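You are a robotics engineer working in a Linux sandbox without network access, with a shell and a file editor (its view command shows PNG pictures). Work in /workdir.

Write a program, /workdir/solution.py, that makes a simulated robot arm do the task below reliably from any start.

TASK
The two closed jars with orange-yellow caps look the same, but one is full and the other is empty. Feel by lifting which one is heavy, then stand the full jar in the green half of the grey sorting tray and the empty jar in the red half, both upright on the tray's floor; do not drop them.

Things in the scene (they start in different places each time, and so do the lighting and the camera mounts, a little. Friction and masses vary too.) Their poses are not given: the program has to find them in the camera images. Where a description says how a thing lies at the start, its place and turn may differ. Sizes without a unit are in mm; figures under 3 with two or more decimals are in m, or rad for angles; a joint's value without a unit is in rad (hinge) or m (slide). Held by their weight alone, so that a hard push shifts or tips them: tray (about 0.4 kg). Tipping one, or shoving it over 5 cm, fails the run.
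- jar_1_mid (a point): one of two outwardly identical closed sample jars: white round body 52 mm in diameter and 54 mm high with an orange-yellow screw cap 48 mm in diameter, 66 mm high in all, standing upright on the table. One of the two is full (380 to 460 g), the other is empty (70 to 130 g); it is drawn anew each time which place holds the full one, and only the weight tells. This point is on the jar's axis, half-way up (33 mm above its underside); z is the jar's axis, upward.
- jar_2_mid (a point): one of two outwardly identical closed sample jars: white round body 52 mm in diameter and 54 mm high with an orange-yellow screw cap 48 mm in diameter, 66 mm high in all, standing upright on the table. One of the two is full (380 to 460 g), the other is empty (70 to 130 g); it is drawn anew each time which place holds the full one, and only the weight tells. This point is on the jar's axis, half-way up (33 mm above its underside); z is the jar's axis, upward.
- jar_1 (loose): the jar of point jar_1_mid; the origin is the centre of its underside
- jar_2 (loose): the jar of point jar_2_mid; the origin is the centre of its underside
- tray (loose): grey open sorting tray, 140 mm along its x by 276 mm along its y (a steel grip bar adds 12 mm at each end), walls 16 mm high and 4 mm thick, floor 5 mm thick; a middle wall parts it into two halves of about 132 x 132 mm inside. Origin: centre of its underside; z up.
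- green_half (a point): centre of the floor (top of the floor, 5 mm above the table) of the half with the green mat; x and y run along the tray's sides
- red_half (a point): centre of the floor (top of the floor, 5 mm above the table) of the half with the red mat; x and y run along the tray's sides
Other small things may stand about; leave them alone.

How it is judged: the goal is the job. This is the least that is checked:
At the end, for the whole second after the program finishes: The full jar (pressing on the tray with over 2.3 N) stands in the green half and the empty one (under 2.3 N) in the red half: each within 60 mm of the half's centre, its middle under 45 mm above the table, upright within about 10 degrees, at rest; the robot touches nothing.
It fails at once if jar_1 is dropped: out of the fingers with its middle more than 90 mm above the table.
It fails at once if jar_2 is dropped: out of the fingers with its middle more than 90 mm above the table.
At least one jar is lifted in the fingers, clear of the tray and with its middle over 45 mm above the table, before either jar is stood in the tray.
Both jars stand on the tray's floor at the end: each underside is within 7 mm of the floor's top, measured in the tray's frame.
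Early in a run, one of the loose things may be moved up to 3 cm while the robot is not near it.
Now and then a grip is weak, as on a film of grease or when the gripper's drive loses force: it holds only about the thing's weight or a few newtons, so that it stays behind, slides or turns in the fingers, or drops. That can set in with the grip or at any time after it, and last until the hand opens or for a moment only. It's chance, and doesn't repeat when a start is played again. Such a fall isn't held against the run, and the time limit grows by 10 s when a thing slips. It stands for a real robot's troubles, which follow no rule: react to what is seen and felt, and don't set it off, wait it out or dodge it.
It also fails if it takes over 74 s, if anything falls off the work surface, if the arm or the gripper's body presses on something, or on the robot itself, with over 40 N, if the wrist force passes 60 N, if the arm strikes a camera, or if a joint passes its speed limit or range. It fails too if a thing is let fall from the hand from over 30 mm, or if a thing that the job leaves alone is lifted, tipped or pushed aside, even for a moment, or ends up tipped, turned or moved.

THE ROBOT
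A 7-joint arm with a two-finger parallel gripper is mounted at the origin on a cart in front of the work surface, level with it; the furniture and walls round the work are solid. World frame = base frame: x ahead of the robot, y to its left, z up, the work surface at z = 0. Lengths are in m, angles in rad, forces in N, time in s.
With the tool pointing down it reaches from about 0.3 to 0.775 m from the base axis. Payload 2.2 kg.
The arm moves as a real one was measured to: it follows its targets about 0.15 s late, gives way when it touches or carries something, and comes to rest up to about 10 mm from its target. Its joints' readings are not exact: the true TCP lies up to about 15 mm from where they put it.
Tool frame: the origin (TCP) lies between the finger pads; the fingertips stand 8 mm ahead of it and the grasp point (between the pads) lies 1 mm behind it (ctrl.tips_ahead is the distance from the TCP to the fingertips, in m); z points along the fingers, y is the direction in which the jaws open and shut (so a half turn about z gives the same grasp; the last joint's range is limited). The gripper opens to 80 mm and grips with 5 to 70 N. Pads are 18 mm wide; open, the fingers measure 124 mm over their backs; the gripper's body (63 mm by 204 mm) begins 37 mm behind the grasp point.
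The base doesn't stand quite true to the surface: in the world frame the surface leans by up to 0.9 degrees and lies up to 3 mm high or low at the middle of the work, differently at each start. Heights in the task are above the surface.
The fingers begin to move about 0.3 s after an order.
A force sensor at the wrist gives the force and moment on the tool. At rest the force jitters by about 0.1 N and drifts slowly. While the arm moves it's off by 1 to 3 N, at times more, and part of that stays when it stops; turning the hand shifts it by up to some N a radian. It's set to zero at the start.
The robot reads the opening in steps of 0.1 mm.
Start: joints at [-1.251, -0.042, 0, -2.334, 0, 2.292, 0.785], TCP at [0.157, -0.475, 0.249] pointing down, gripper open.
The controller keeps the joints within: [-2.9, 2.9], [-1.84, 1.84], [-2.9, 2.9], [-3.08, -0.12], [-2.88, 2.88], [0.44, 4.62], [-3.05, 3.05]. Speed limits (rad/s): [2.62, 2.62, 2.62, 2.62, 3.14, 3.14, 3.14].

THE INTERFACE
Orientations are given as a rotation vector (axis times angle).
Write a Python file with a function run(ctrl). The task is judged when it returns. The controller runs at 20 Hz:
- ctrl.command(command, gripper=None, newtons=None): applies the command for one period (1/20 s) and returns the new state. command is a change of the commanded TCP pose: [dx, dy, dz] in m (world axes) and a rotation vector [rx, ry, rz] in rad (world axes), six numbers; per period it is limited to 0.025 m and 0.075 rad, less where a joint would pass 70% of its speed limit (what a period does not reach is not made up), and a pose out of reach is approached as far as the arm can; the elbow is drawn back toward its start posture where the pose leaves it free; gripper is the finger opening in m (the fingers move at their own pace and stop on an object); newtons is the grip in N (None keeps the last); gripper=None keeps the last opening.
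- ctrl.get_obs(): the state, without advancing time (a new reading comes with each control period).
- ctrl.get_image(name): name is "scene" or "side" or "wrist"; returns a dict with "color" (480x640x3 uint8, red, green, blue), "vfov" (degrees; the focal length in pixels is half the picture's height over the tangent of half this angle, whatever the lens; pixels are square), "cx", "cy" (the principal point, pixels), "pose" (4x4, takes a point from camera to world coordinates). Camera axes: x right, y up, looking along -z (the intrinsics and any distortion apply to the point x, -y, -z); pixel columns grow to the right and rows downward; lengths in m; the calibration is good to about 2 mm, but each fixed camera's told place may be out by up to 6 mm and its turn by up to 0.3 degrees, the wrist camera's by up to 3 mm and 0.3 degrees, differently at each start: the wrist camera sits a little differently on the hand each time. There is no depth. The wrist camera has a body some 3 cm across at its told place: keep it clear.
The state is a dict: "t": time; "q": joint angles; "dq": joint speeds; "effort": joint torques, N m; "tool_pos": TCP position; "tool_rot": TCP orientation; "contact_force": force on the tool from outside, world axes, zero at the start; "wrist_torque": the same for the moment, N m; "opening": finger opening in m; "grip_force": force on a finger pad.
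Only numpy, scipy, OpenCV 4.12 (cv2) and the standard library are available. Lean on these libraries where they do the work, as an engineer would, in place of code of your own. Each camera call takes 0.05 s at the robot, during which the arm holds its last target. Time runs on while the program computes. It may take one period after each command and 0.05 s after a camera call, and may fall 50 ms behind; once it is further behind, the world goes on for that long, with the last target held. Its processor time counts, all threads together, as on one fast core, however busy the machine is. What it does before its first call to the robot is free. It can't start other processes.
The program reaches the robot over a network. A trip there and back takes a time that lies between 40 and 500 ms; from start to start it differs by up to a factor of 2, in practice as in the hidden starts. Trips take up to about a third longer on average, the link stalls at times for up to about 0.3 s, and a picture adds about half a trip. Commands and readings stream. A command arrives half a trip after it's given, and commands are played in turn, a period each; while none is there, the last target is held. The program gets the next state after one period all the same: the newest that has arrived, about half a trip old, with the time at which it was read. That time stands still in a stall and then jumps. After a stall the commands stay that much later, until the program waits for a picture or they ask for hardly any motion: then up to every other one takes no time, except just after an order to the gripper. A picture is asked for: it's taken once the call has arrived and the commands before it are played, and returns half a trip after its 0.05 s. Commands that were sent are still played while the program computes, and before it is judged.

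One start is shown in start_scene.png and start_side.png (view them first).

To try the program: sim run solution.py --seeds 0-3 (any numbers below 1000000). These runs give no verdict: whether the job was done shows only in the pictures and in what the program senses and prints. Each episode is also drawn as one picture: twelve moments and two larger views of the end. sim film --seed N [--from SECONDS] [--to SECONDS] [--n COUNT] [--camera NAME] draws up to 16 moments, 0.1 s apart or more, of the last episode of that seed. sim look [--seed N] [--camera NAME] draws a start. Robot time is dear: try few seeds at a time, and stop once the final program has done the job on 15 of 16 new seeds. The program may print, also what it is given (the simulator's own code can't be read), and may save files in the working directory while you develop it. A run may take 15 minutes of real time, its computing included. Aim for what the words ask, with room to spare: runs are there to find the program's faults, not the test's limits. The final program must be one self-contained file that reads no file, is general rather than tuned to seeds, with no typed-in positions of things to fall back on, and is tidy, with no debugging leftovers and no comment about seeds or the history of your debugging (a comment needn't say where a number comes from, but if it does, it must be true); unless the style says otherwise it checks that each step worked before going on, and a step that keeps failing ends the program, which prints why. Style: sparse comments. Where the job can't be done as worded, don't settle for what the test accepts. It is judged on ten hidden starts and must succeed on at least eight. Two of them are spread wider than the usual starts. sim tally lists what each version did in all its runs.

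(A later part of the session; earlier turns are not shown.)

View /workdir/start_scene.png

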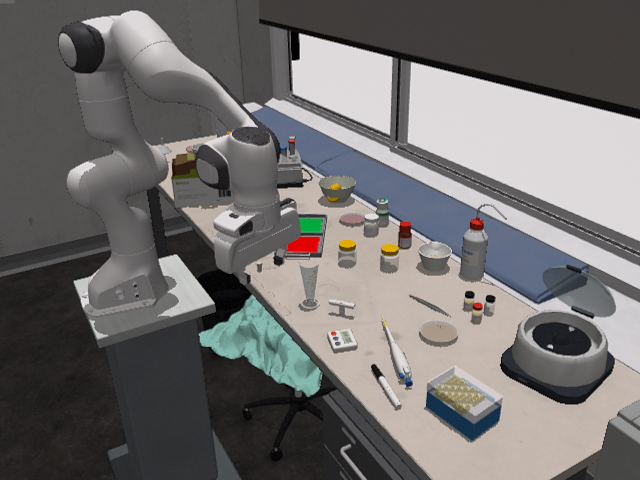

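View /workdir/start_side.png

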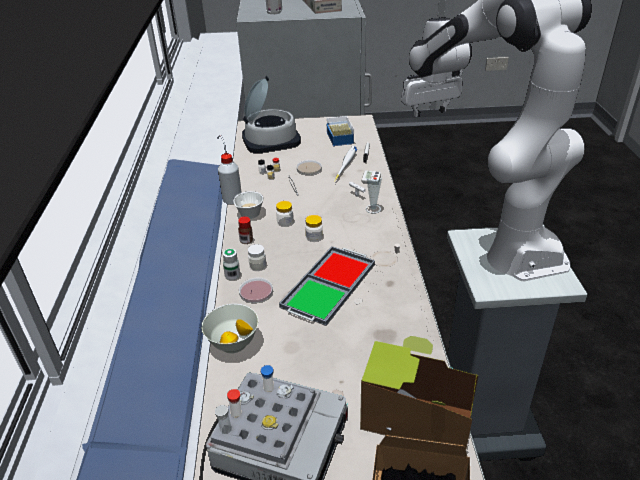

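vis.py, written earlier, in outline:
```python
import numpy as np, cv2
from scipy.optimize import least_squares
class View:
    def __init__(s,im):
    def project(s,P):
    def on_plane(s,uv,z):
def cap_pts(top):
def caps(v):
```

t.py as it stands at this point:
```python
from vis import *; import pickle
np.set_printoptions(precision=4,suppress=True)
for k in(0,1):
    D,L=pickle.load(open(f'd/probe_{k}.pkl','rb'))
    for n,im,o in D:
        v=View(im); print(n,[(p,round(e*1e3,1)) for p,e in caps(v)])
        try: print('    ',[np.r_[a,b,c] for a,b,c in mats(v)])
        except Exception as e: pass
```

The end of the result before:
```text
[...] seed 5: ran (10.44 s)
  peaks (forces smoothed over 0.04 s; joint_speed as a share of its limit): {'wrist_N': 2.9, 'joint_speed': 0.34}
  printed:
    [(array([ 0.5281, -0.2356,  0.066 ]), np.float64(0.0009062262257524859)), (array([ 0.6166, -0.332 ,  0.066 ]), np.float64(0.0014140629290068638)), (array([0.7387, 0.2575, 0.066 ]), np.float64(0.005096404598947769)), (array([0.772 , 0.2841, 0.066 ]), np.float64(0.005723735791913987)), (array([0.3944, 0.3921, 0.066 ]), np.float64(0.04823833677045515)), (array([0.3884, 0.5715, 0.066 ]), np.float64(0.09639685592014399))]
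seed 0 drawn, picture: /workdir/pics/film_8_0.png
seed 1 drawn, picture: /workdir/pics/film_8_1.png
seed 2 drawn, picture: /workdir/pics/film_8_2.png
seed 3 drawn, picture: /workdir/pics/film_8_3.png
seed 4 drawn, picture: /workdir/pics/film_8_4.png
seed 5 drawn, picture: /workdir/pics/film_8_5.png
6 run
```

```bash
cd /workdir; ls d; python3 -c "
import cv2,numpy as np,pickle,glob
rows=[]
for f in sorted(glob.glob('d/s_*')):
    D=pickle.load(open(f,'rb'))
    im=[d[1]['color'][...,::-1] for d in D]
    rows+= [np.hstack([im[2],im[3],im[4],im[7]])]
cv2.imwrite('m.png',cv2.resize(np.vstack(rows),None,fx=.75,fy=.75,interpolation=cv2.INTER_AREA))
"
```

View /workdir/m.png

```text
probe_0.pkl
probe_1.pkl
s_28447.pkl
s_29940.pkl
s_33197.pkl
s_35000.pkl
s_35955.pkl
s_41284.pkl
```

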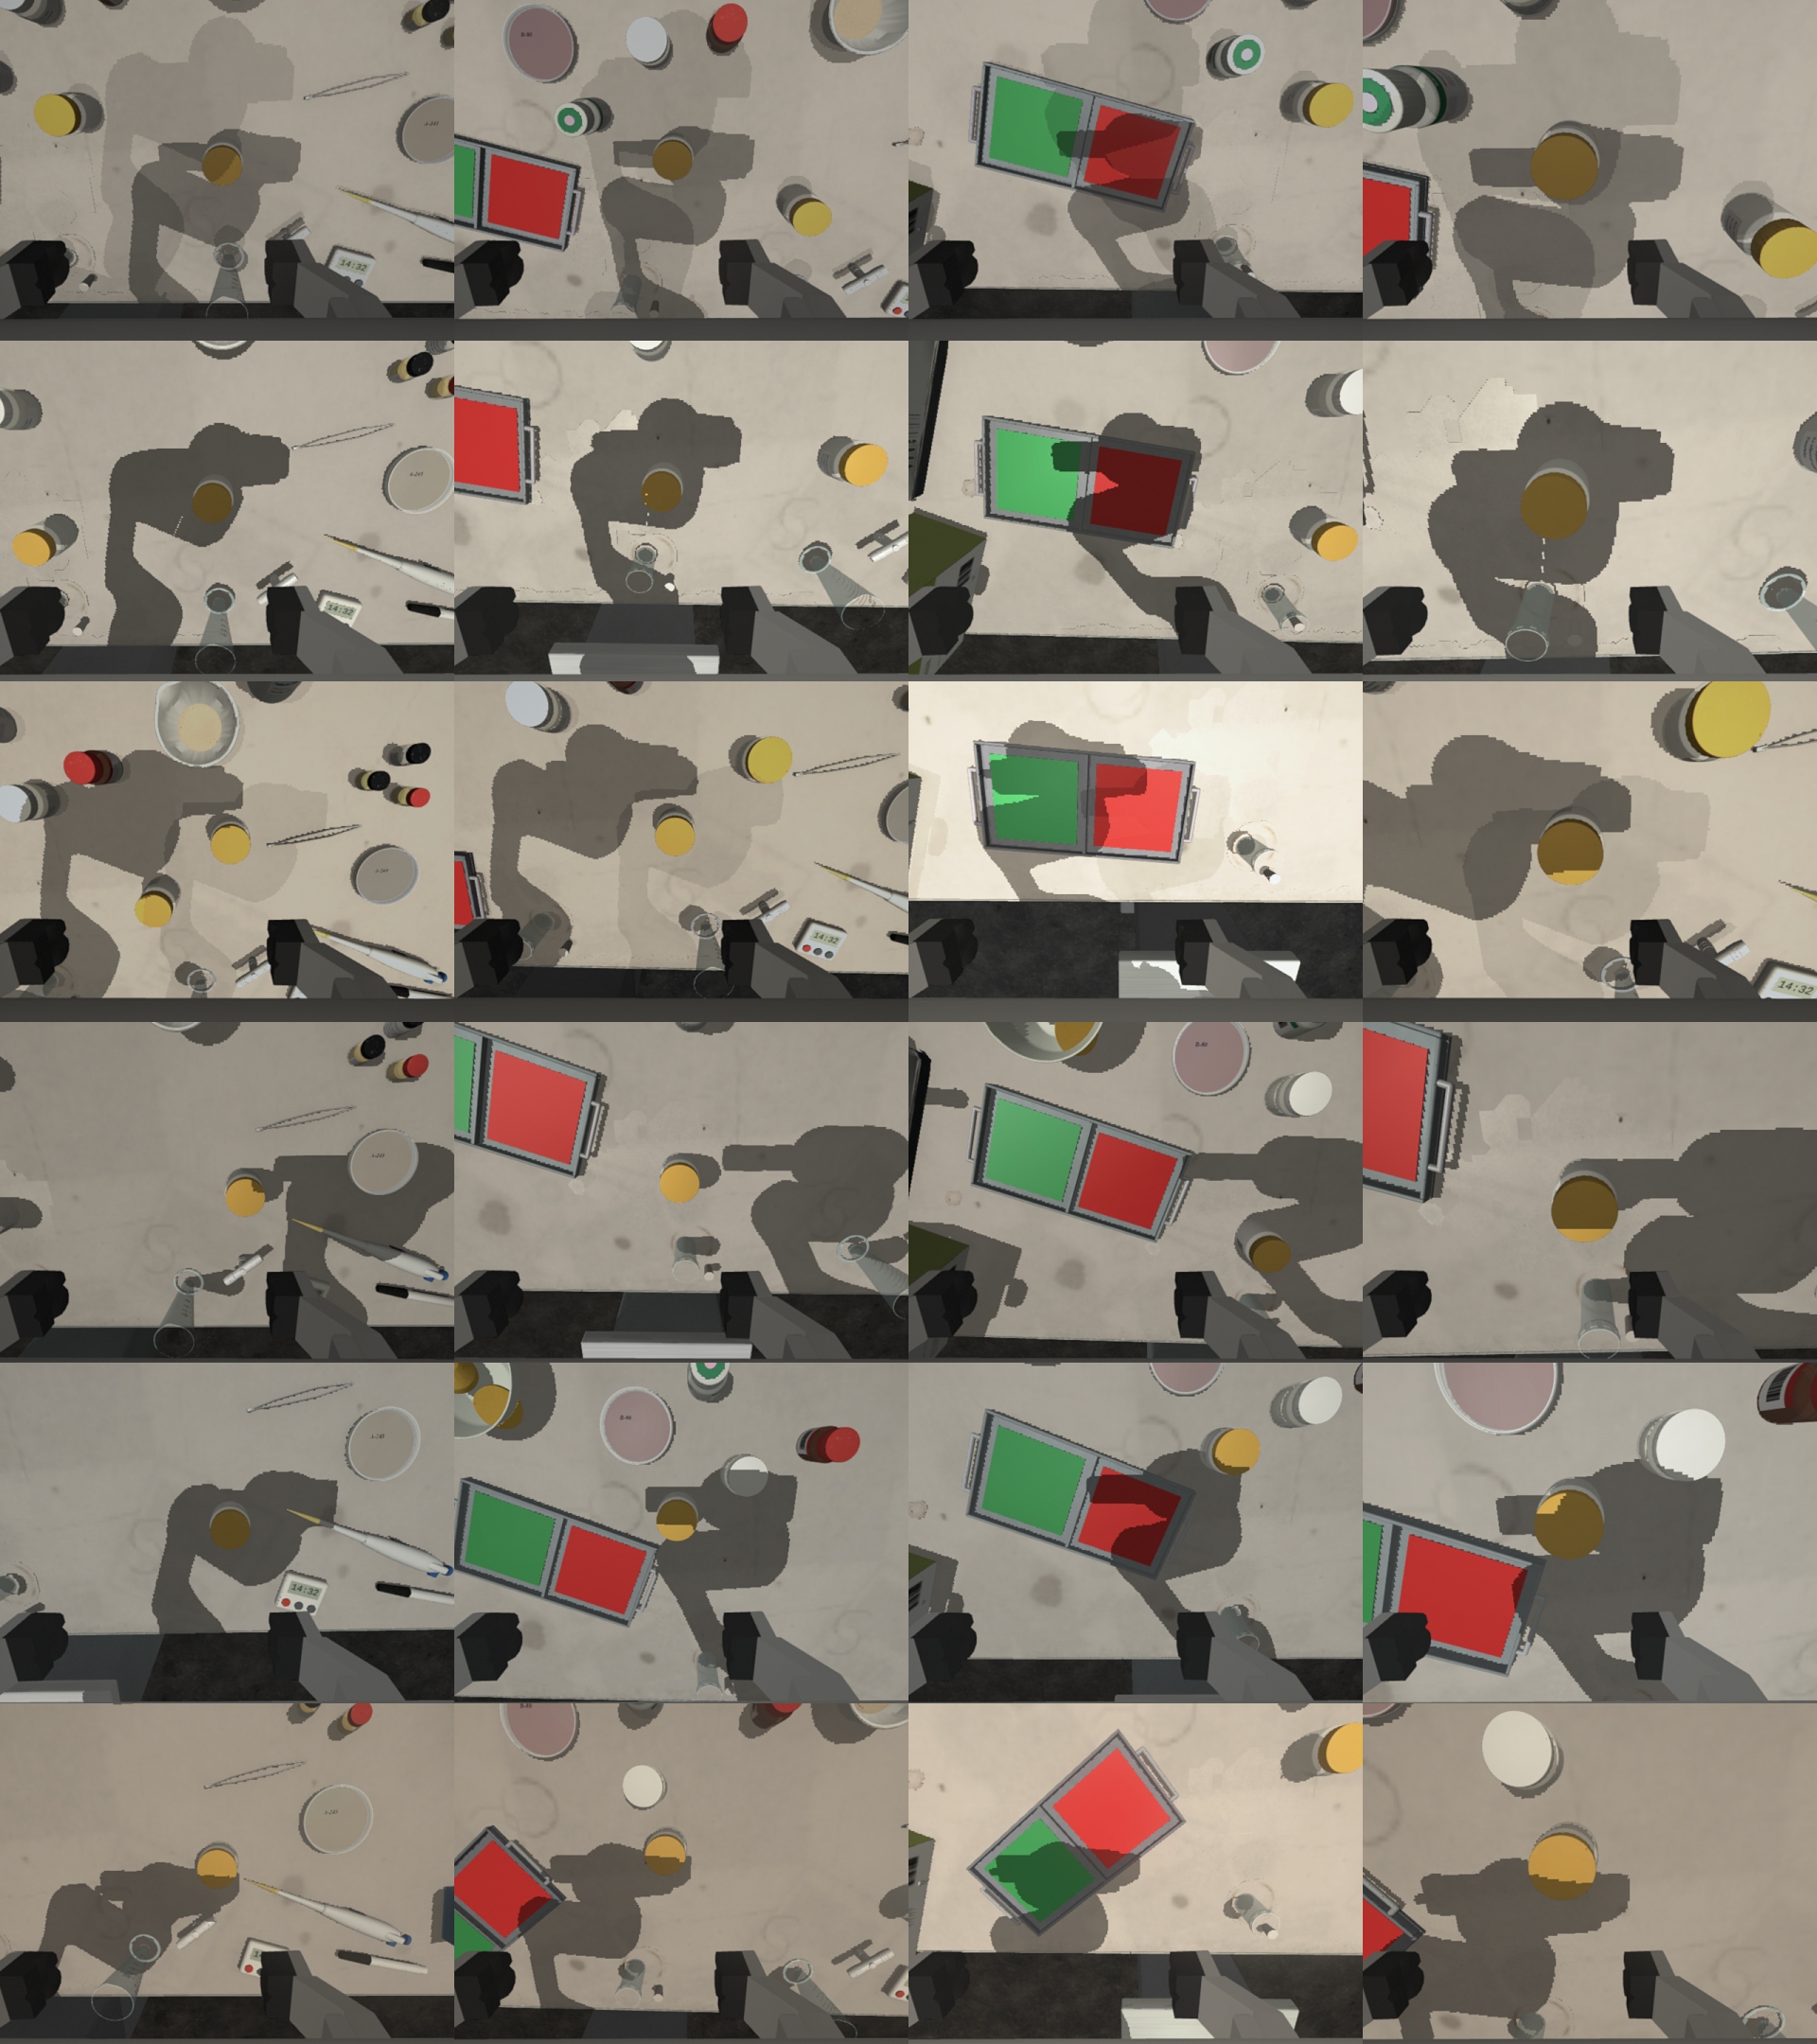

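```bash
cd /workdir; cat > t.py <<'E'
from vis import *; import pickle,glob,time
from scipy import ndimage as ni
np.set_printoptions(precision=4,suppress=True)
def busy(v,scale):
    g=np.log(cv2.GaussianBlur(v.rgb,(0,0),.8).astype(np.float32)+12)
    e=cv2.Canny(np.clip((g-2.4)*78,0,255).astype(np.uint8),14,30,L2gradient=True)
    k=int(round(.006*scale))*2+1
    e=cv2.dilate(e,cv2.getStructuringElement(cv2.MORPH_ELLIPSE,(k,k)))
    n,l,st,_=cv2.connectedComponentsWithStats(255-e,connectivity=4)
    free=st[:,4]>(.06*scale)**2; free[0]=False
    return (~free[l]|(v.hsv[...,1]>110)).astype(np.float32)
X,Y=np.meshgrid(np.arange(.85,.25,-.004),np.arange(.55,-.6,-.004),indexing='ij')
rows=[];ms=[]
for f in sorted(glob.glob('d/s_*')):
    D=pickle.load(open(f,'rb')); V=[View(d[1]) for d in D]; t=time.time()
    use=[0,1,2,3,4,7]
    B=[busy(V[i],V[i].f/(1.5 if i<2 else V[i].p[2]-.05)) for i in use]
    r=[]
    for z in(.04,.085,.12):
        P=np.dstack([X,Y,X*0+z]); S=[]
        for i,b in zip(use,B):
            uv=V[i].project(P).astype(np.float32); S.append(cv2.remap(b,uv,None,cv2.INTER_NEAREST,borderValue=1))
        n=(1-np.array(S)).sum(0)
        im=np.dstack([np.where(n==0,255,np.where(n==1,90,0)).astype(np.uint8)]*3)
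        for p,e in caps(V[6]):
            if e<.003: cv2.circle(im,(int((.55-p[1])/.004),int((.85-p[0])/.004)),26,(0,0,255))
        r.append(im)
    print(time.time()-t)
    rows.append(np.hstack(r)); ms.append(np.hstack([(V[i].rgb[...,::-1]*(1-.6*b[...,None]*[1,1,0])).astype(np.uint8) for i,b in zip(use,B)][:4]))
cv2.imwrite('m.png',cv2.resize(np.vstack(rows),None,fx=2,fy=2,interpolation=0))
cv2.imwrite('m2.png',cv2.resize(np.vstack(ms[:4]),None,fx=.75,fy=.75,interpolation=cv2.INTER_AREA))
E
python3 t.py
```

View /workdir/m.png

View /workdir/m2.png

```text
0.09969711303710938
0.07678866386413574
0.07578873634338379
0.07431983947753906
0.0775606632232666
0.07220840454101562
```

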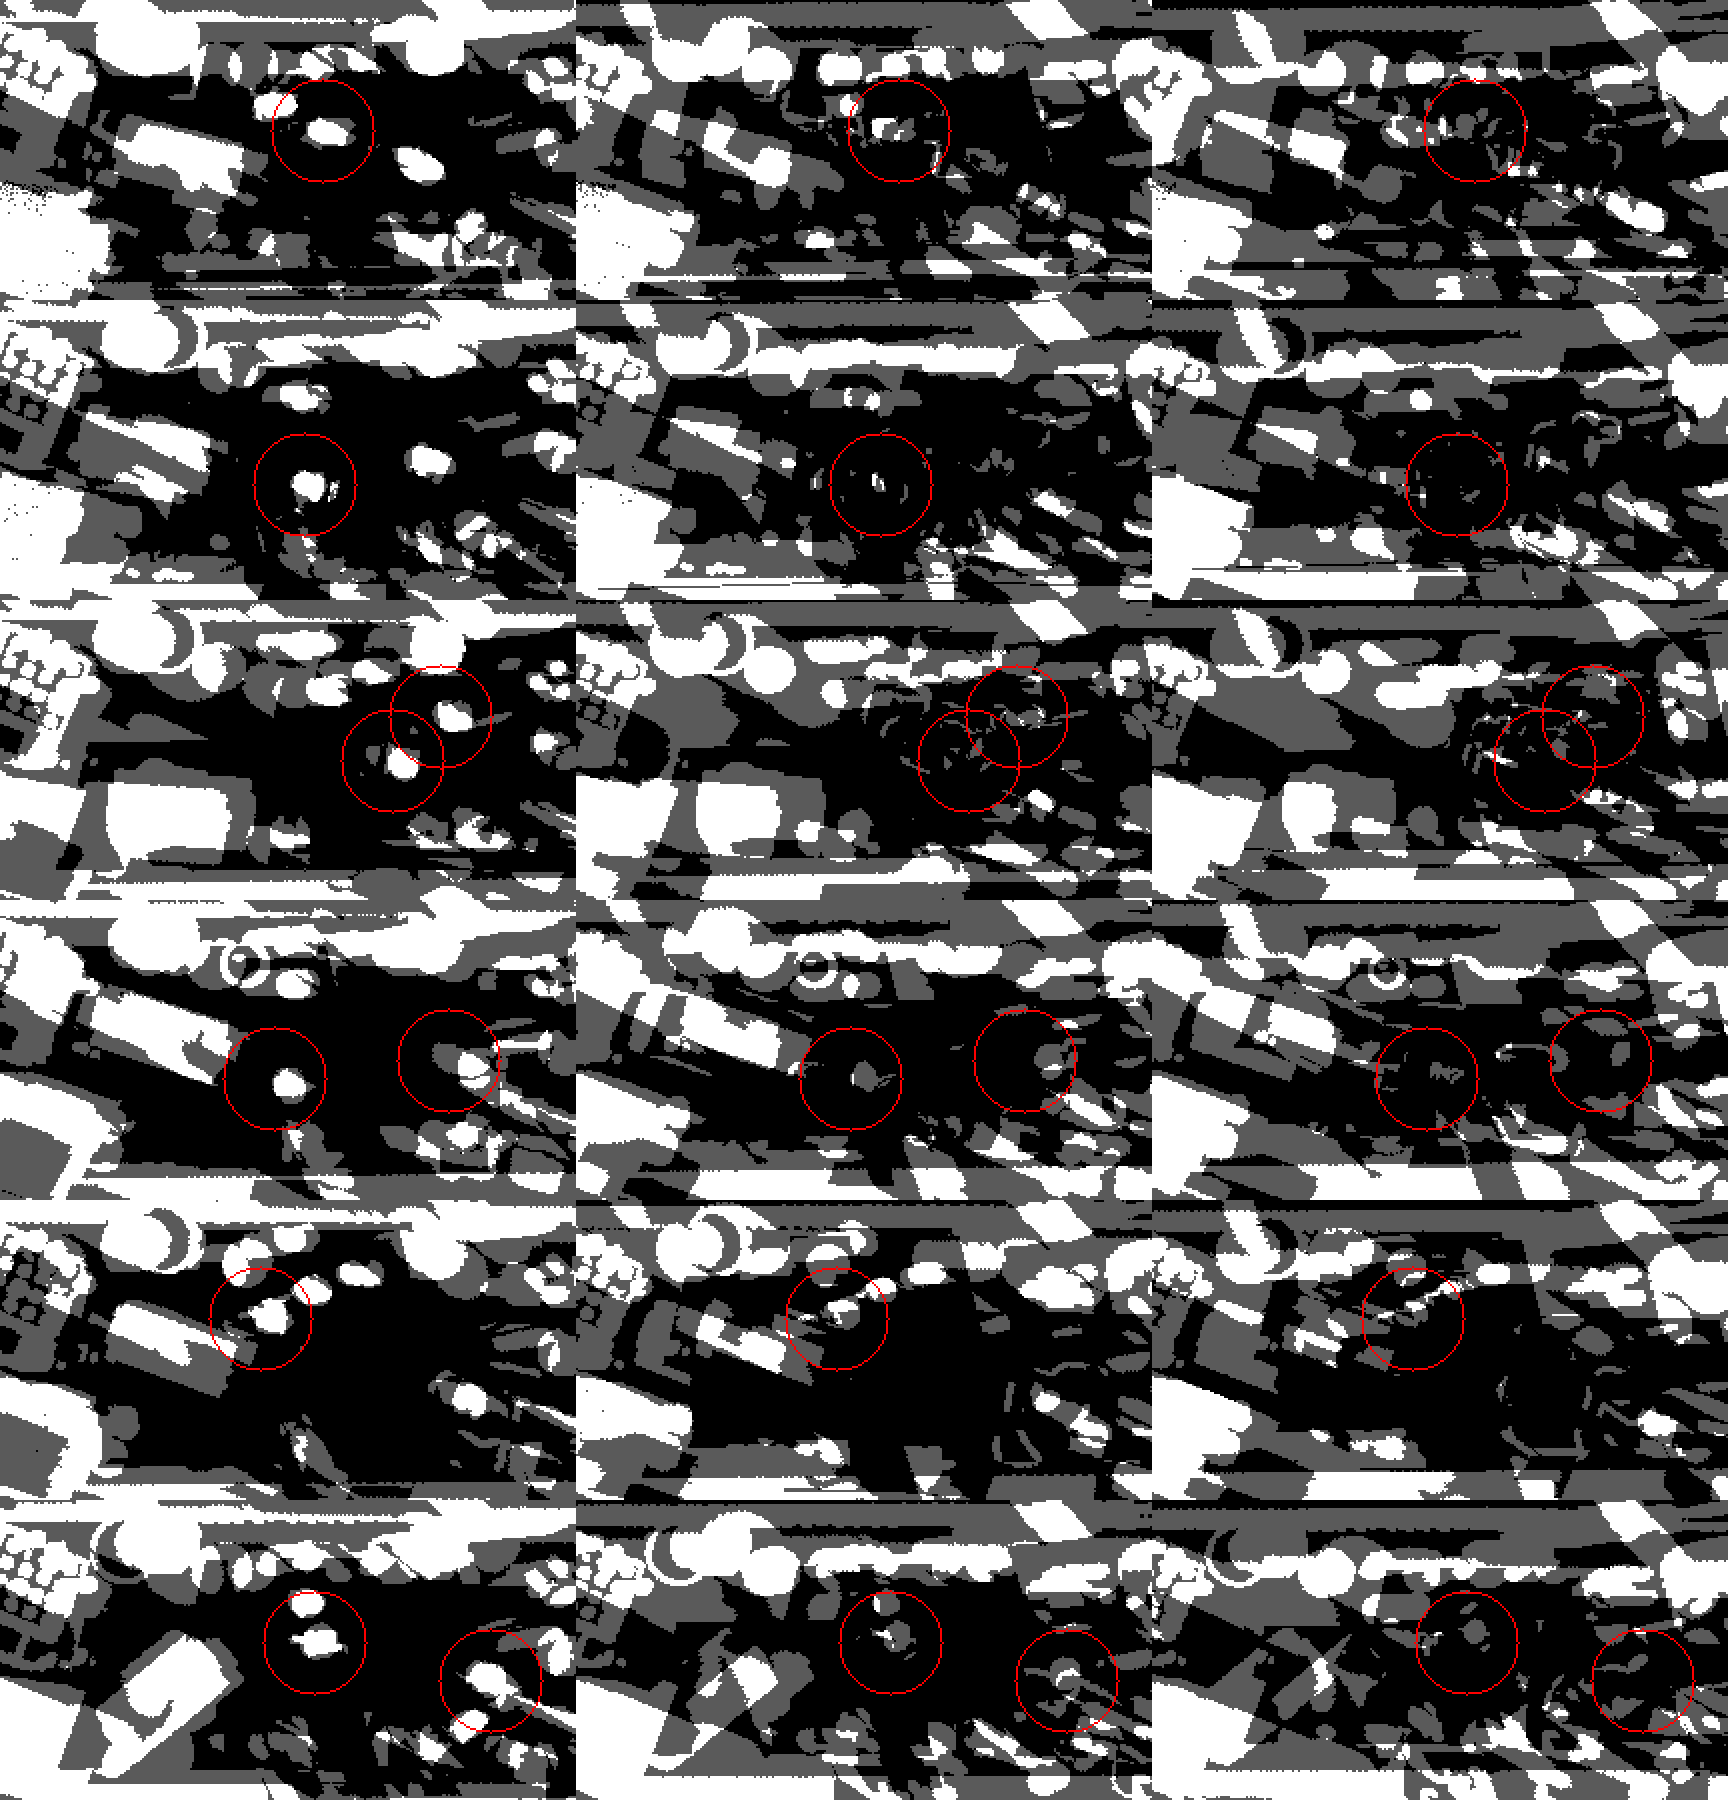

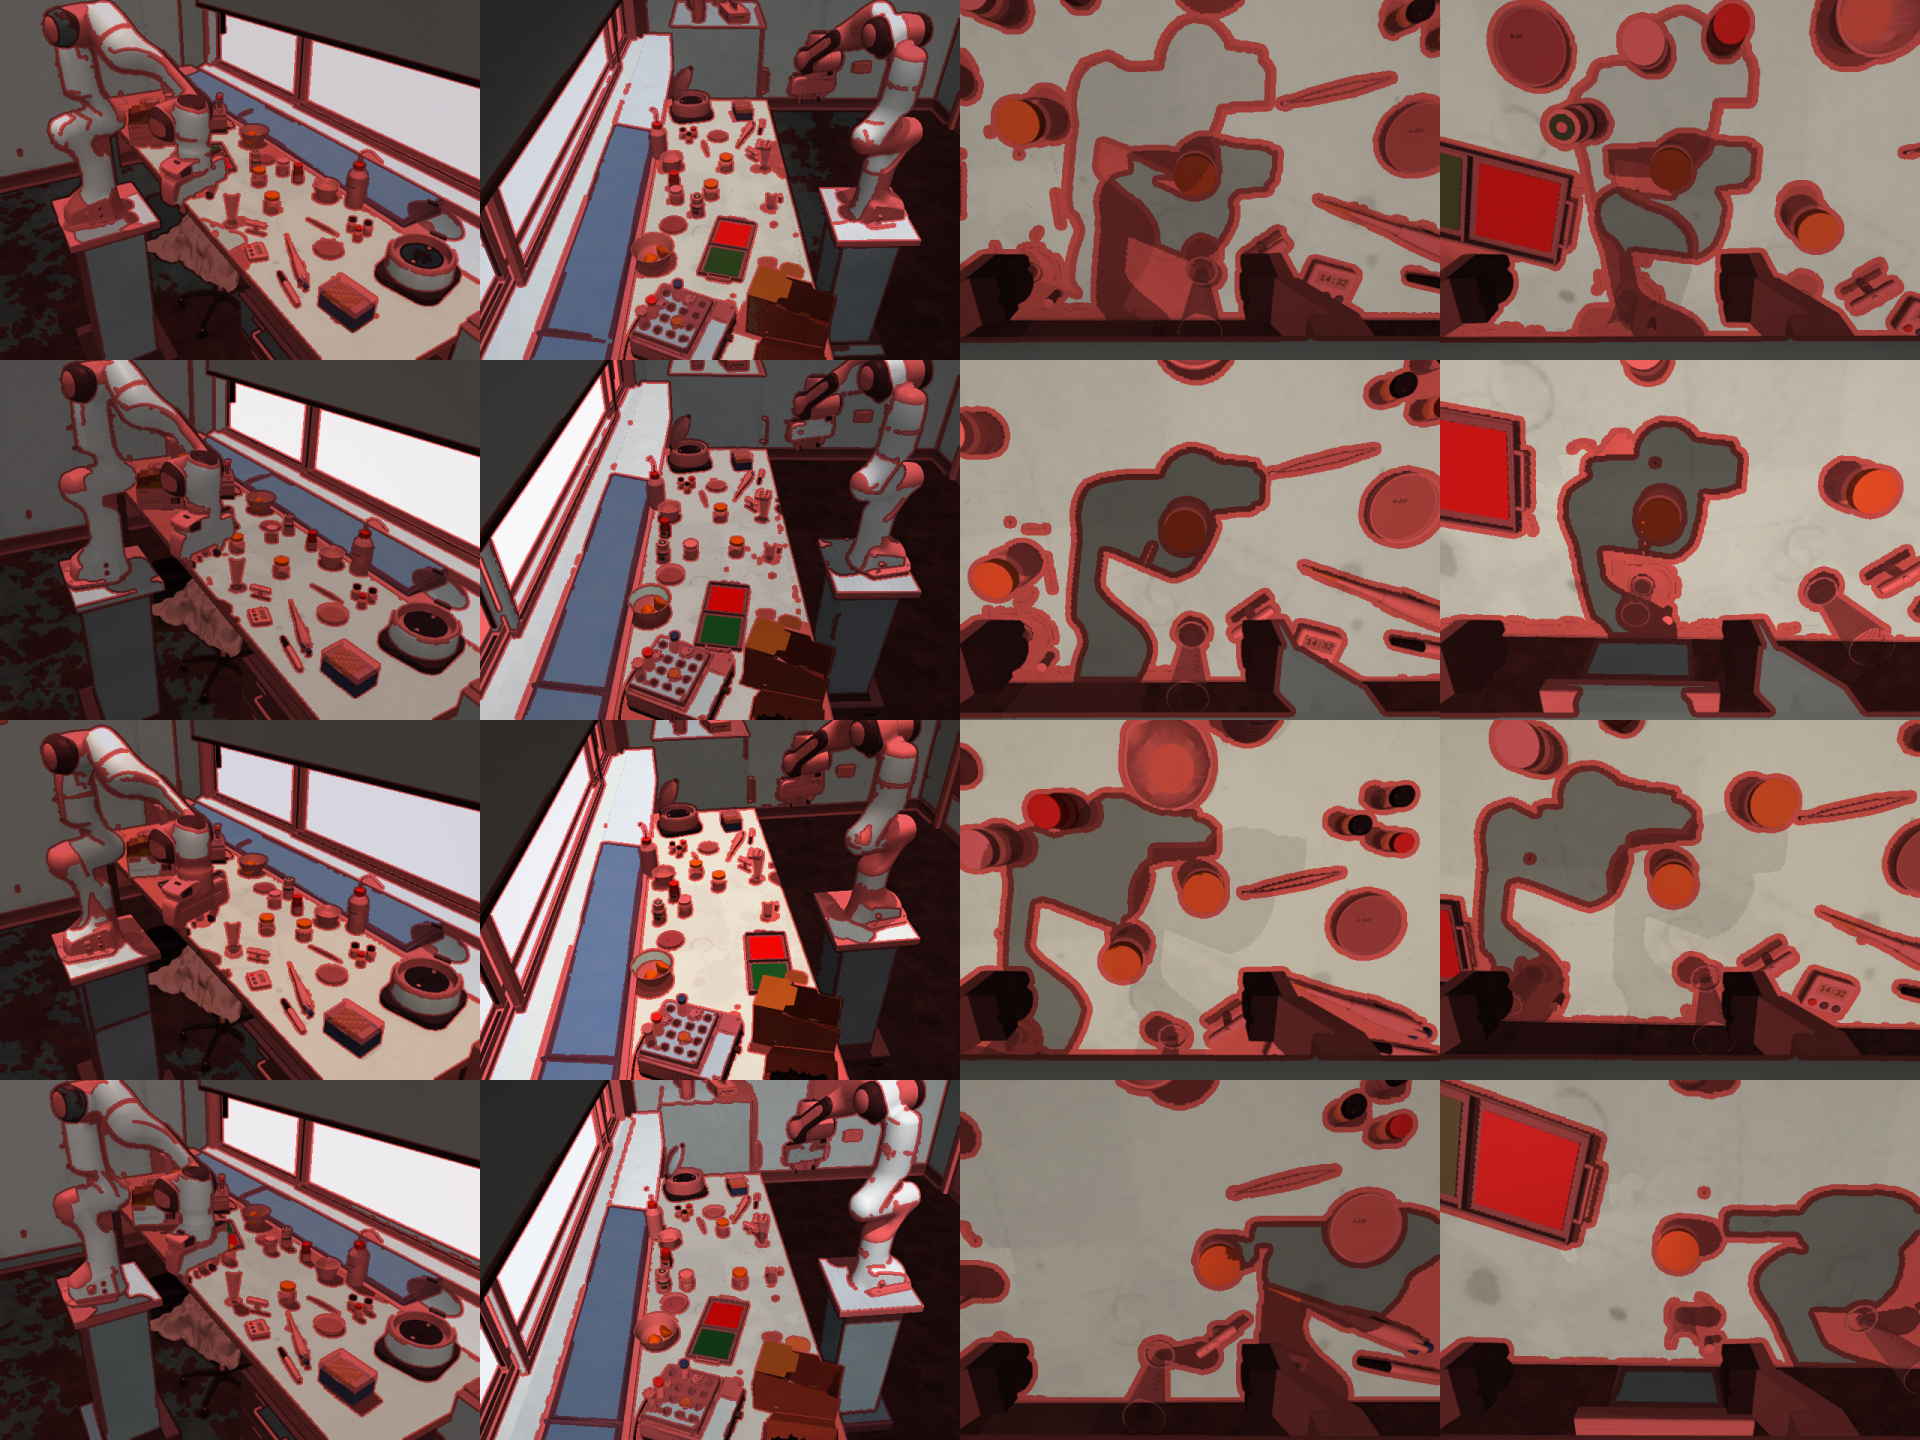

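```bash
cd /workdir; cat > t.py <<'E'
from vis import *; import pickle,glob,time
np.set_printoptions(precision=4,suppress=True,linewidth=200)
for f in sorted(glob.glob('d/s_*')):
    D=pickle.load(open(f,'rb')); V=[View(d[1]) for d in D]; print(f)
    for i in(1,2,3,4,5,7):
        v=V[i]; m=cv2.inRange(v.hsv,(13,110,50),(32,255,255))
        s=''
        for p,e in caps(v):
            if e>.003: continue
            k=np.zeros(m.shape,np.uint8); cv2.fillConvexPoly(k,cv2.convexHull(v.project(cap_pts(p)).astype(np.int32)),1)
            c=max(cv2.findContours(m*cv2.dilate(k,np.ones((9,9))),0,1)[0],key=cv2.contourArea)[:,0]; h=(c@U.T).max(0)+.5
            r=least_squares(lambda x:(v.project(cap_pts(x))@U.T).max(0)-h,p,x_scale=.001)
            px=v.hsv[cv2.erode(k,np.ones((5,5)))>0]
            s+=f' {r.x if i not in(1,5) else p} {np.std(r.fun):.2f} H{np.percentile(px[:,0],[2,98])} S{np.percentile(px[:,1],2):.0f} V{np.percentile(px[:,2],2):.0f}|'
        t=v.hsv[:330]; t=t[(t[...,0]>8)&(t[...,0]<32)&(t[...,2]>40)]
        print(i,'tabS',np.percentile(t[:,1],[50,85]),s)
    M=mats(V[4]); print(' mats',M[0][1],M[1][1],np.linalg.norm(np.subtract(M[0][0],M[1][0])))
    for c in M:
        u=V[4].project(np.r_[c[0],.005]).astype(int); px=V[4].hsv[u[1]-40:u[1]+40,u[0]-40:u[0]+40].reshape(-1,3); print('   ',np.percentile(px,[1,99],axis=0).ravel())
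E
python3 t.py
python3 -c "
import cv2,numpy as np,pickle,glob
D=pickle.load(open('d/s_33197.pkl','rb'));E=pickle.load(open('d/s_28447.pkl','rb'))
cv2.imwrite('m.png',cv2.resize(np.vstack([D[5][1]['color'][100:340,150:550,::-1],E[5][1]['color'][100:340,150:550,::-1]]),None,fx=3.5,fy=3.5,interpolation=cv2.INTER_CUBIC))"
```

View /workdir/m.png

```text
d/s_28447.pkl
1 tabS [22. 29.]  [ 0.5875 -0.0956  0.066 ] 0.24 H[20.04 25.96] S179 V118| [ 0.5234 -0.2845  0.066 ] 0.25 H[19.6 26.4] S168 V110|
2 tabS [30. 31.]  [ 0.5229 -0.3023  0.0713] 0.20 H[19. 20.] S148 V95| [ 0.5869 -0.1052  0.0599] 0.77 H[20.  25.1] S144 V51|
3 tabS [30. 31.]  [ 0.5186 -0.2865  0.075 ] 0.29 H[19. 26.] S122 V69| [ 0.5905 -0.1101  0.0689] 0.22 H[19. 21.] S148 V99|
4 tabS [29. 31.]  [ 0.5963 -0.1072  0.0754] 0.26 H[19. 25.] S125 V68|
5 tabS [25. 43.]  [ 0.5092 -0.2684  0.066 ] 0.22 H[19.   23.64] S175 V108| [ 0.5784 -0.0966  0.066 ] 0.27 H[19. 24.] S177 V104|
7 tabS [29. 31.]  [ 0.5196 -0.2823  0.0742] 1.33 H[19. 25.] S138 V62| [ 0.5913 -0.106   0.0714] 0.25 H[19. 20.] S149 V106|
 mats (0.1125534325838089, 0.11286890506744385) (0.11396528780460358, 0.11345215886831284) 0.13807704802568518
    [ 65. 136.  73.  66. 143. 149.]
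    [  0. 177.  96.   2. 195. 172.]
d/s_29940.pkl
1 tabS [22. 26.]  [ 0.4803 -0.0616  0.066 ] 0.23 H[20. 23.] S228 V83| [ 0.5348 -0.2994  0.066 ] 0.19 H[21. 23.] S232 V90|
2 tabS [30. 32.]  [ 0.4825 -0.0717  0.0664] 0.24 H[20. 21.] S154 V79| [ 0.5382 -0.3052  0.0702] 0.23 H[20. 21.] S154 V89|
3 tabS [30. 32.]  [ 0.4863 -0.0685  0.069 ] 0.23 H[20. 21.] S153 V97| [ 0.5233 -0.302   0.0747] 0.29 H[20. 21.] S151 V89|
4 tabS [30. 31.]  [ 0.4917 -0.0656  0.0724] 0.26 H[20. 21.] S153 V87|
5 tabS [20. 35.]  [ 0.5079 -0.3029  0.066 ] 0.22 H[22. 23.] S255 V84| [ 0.4719 -0.0706  0.066 ] 0.21 H[21.68 23.  ] S251 V83|
7 tabS [30. 32.]  [ 0.487  -0.0642  0.0693] 0.19 H[20. 21.] S151 V100|
 mats (0.11435193568468094, 0.11314364522695541) (0.11429215967655182, 0.11311717331409454) 0.13872982636814574
    [ 65.   131.    75.99  66.   146.   191.  ]
    [  0. 179.  87.   2. 203. 219.]
d/s_33197.pkl
1 tabS [27. 36.]  [ 0.5281 -0.2356  0.066 ] 0.19 H[20.72 27.28] S235 V104| [ 0.6166 -0.332   0.066 ] 0.28 H[18.54 27.46] S237 V86|
2 tabS [38. 39.]  [ 0.5285 -0.2577  0.0651] 0.27 H[20. 25.] S149 V56| [ 0.6168 -0.3607  0.0671] 0.19 H[21. 23.] S151 V117|
3 tabS [38. 39.]  [ 0.5298 -0.2572  0.0668] 0.21 H[21. 23.] S152 V122| [ 0.6187 -0.3606  0.0674] 0.31 H[22.7 26. ] S144 V183|
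4 tabS [25. 31.] 
5 tabS [30. 49.]  [ 0.6056 -0.3545  0.066 ] 0.25 H[20.  24.6] S255 V90| [ 0.5174 -0.2531  0.066 ] 0.24 H[20.  26.7] S255 V90|
7 tabS [38. 39.]  [ 0.531  -0.2528  0.067 ] 0.22 H[19. 22.] S155 V68| [ 0.6198 -0.3565  0.066 ] 2.48 H[20. 26.] S144 V57|
 mats (0.11420691758394241, 0.11358823627233505) (0.1142604723572731, 0.11363106220960617) 0.13899130244128238
    [ 65. 128. 126.  67. 140. 226.]
    [  1. 171. 137.   1. 188. 241.]
d/s_35000.pkl
1 tabS [20. 23.]  [ 0.4901 -0.0001  0.066 ] 0.22 H[22. 24.] S238 V167| [ 0.5306 -0.35    0.066 ] 0.19 H[22. 25.] S215 V138|
2 tabS [30. 32.]  [ 0.5169 -0.3964  0.0692] 0.21 H[20. 21.] S157 V89|
3 tabS [30. 31.]  [ 0.4851 -0.0295  0.0706] 0.22 H[20. 20.] S155 V139|
4 tabS [30. 31.]  [ 0.4882 -0.0278  0.0733] 0.23 H[20. 21.] S159 V61|
5 tabS [26. 38.]  [ 0.5111 -0.3828  0.066 ] 0.34 H[21. 22.] S255 V100| [ 0.4807 -0.0089  0.066 ] 0.23 H[21. 22.] S252 V89|
7 tabS [30. 31.]  [ 0.485  -0.0245  0.0704] 0.29 H[20. 21.] S157 V72|
 mats (0.11443790048360825, 0.1135292798280716) (0.11484832316637039, 0.11380979418754578) 0.1394697154057212
    [ 65. 113. 146.  66. 127. 163.]
    [  0. 184. 159.   1. 196. 172.]
d/s_35955.pkl
1 tabS [19. 23.]  [0.6121 0.0296 0.066 ] 0.20 H[21. 23.] S230 V97| [ 0.4552 -0.3596  0.066 ] 0.44 H[21. 23.] S229 V109|
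2 tabS [23. 25.]  [ 0.4539 -0.3874  0.0724] 0.22 H[20. 22.] S155 V87|
3 tabS [23. 25.]  [0.6197 0.0078 0.0766] 0.28 H[20. 21.] S154 V90|
4 tabS [23. 25.]  [0.6223 0.0096 0.0777] 0.19 H[20. 21.] S152 V91|
5 tabS [23. 34.]  [ 0.4702 -0.3583  0.066 ] 0.22 H[19. 22.] S157 V96| [0.6257 0.031  0.066 ] 0.22 H[19.3 22. ] S165 V90|
7 tabS [23. 25.]  [0.6193 0.0115 0.0765] 0.27 H[20. 21.] S153 V101|
 mats (0.11576560884714127, 0.11500008404254913) (0.11557897180318832, 0.11537662148475647) 0.1408942429513472
    [ 66. 130. 134.  67. 139. 143.]
    [  0. 186.  83.   2. 204. 182.]
d/s_41284.pkl
1 tabS [23. 40.]  [ 0.5636 -0.0816  0.066 ] 0.22 H[20. 24.] S239 V142| [ 0.4966 -0.4128  0.066 ] 0.35 H[20. 25.] S239 V128|
2 tabS [42. 43.]  [ 0.4973 -0.4249  0.0737] 0.29 H[19. 20.] S147 V101|
3 tabS [42. 43.]  [ 0.5712 -0.0908  0.0713] 0.31 H[19. 19.] S143 V103|
4 tabS [41. 43.] 
5 tabS [35. 54.]  [ 0.4926 -0.4327  0.066 ] 0.20 H[21. 22.] S255 V106| [ 0.5685 -0.084   0.066 ] 0.20 H[21. 22.] S255 V108|
7 tabS [42. 43.]  [ 0.5716 -0.0865  0.0716] 0.27 H[19. 20.] S152 V104|
 mats (0.11333388090133667, 0.11261153966188431) (0.11449078470468521, 0.1142580658197403) 0.13784000156349951
    [ 62.  35.  87.  66. 146. 164.]
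    [  1. 177. 225.   1. 187. 229.]
```

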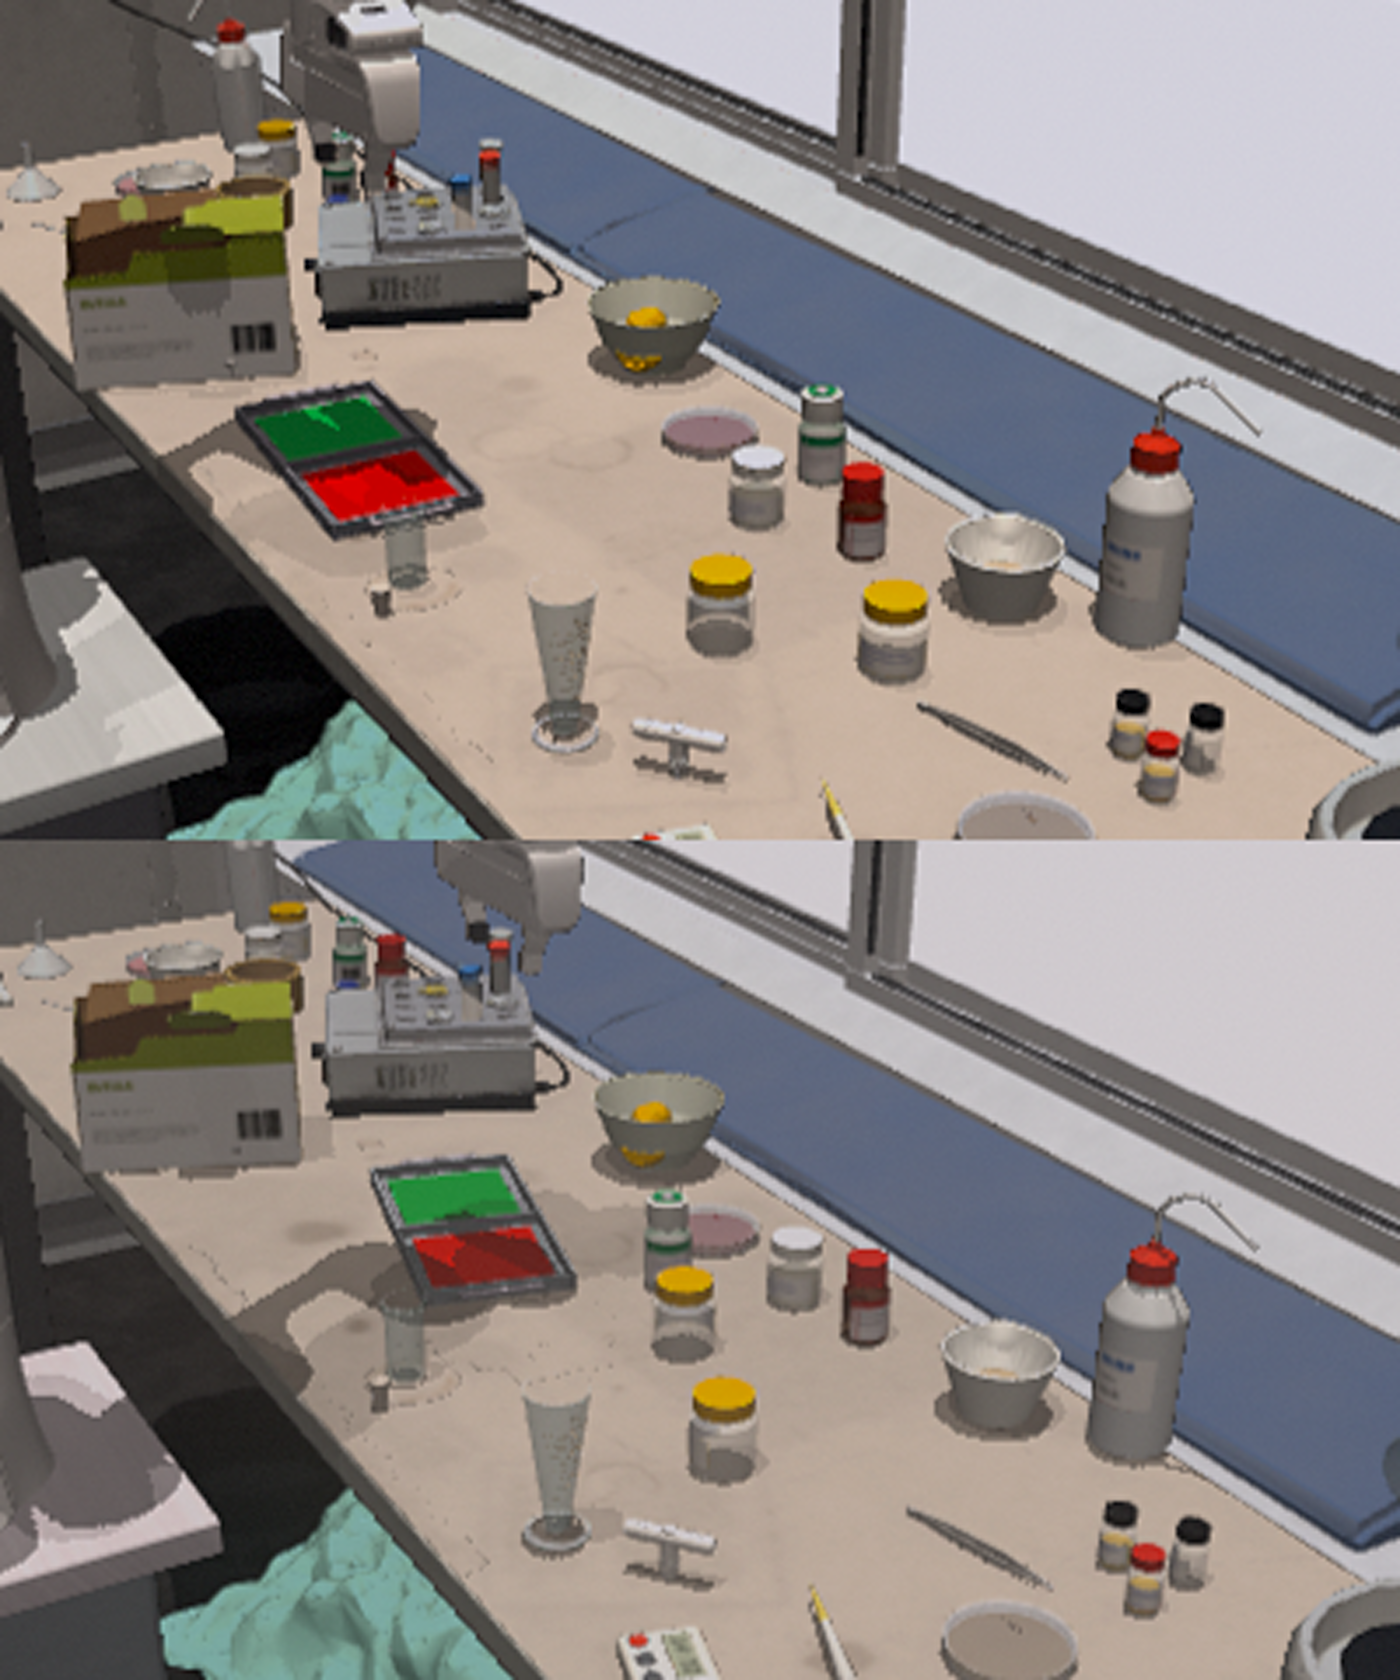

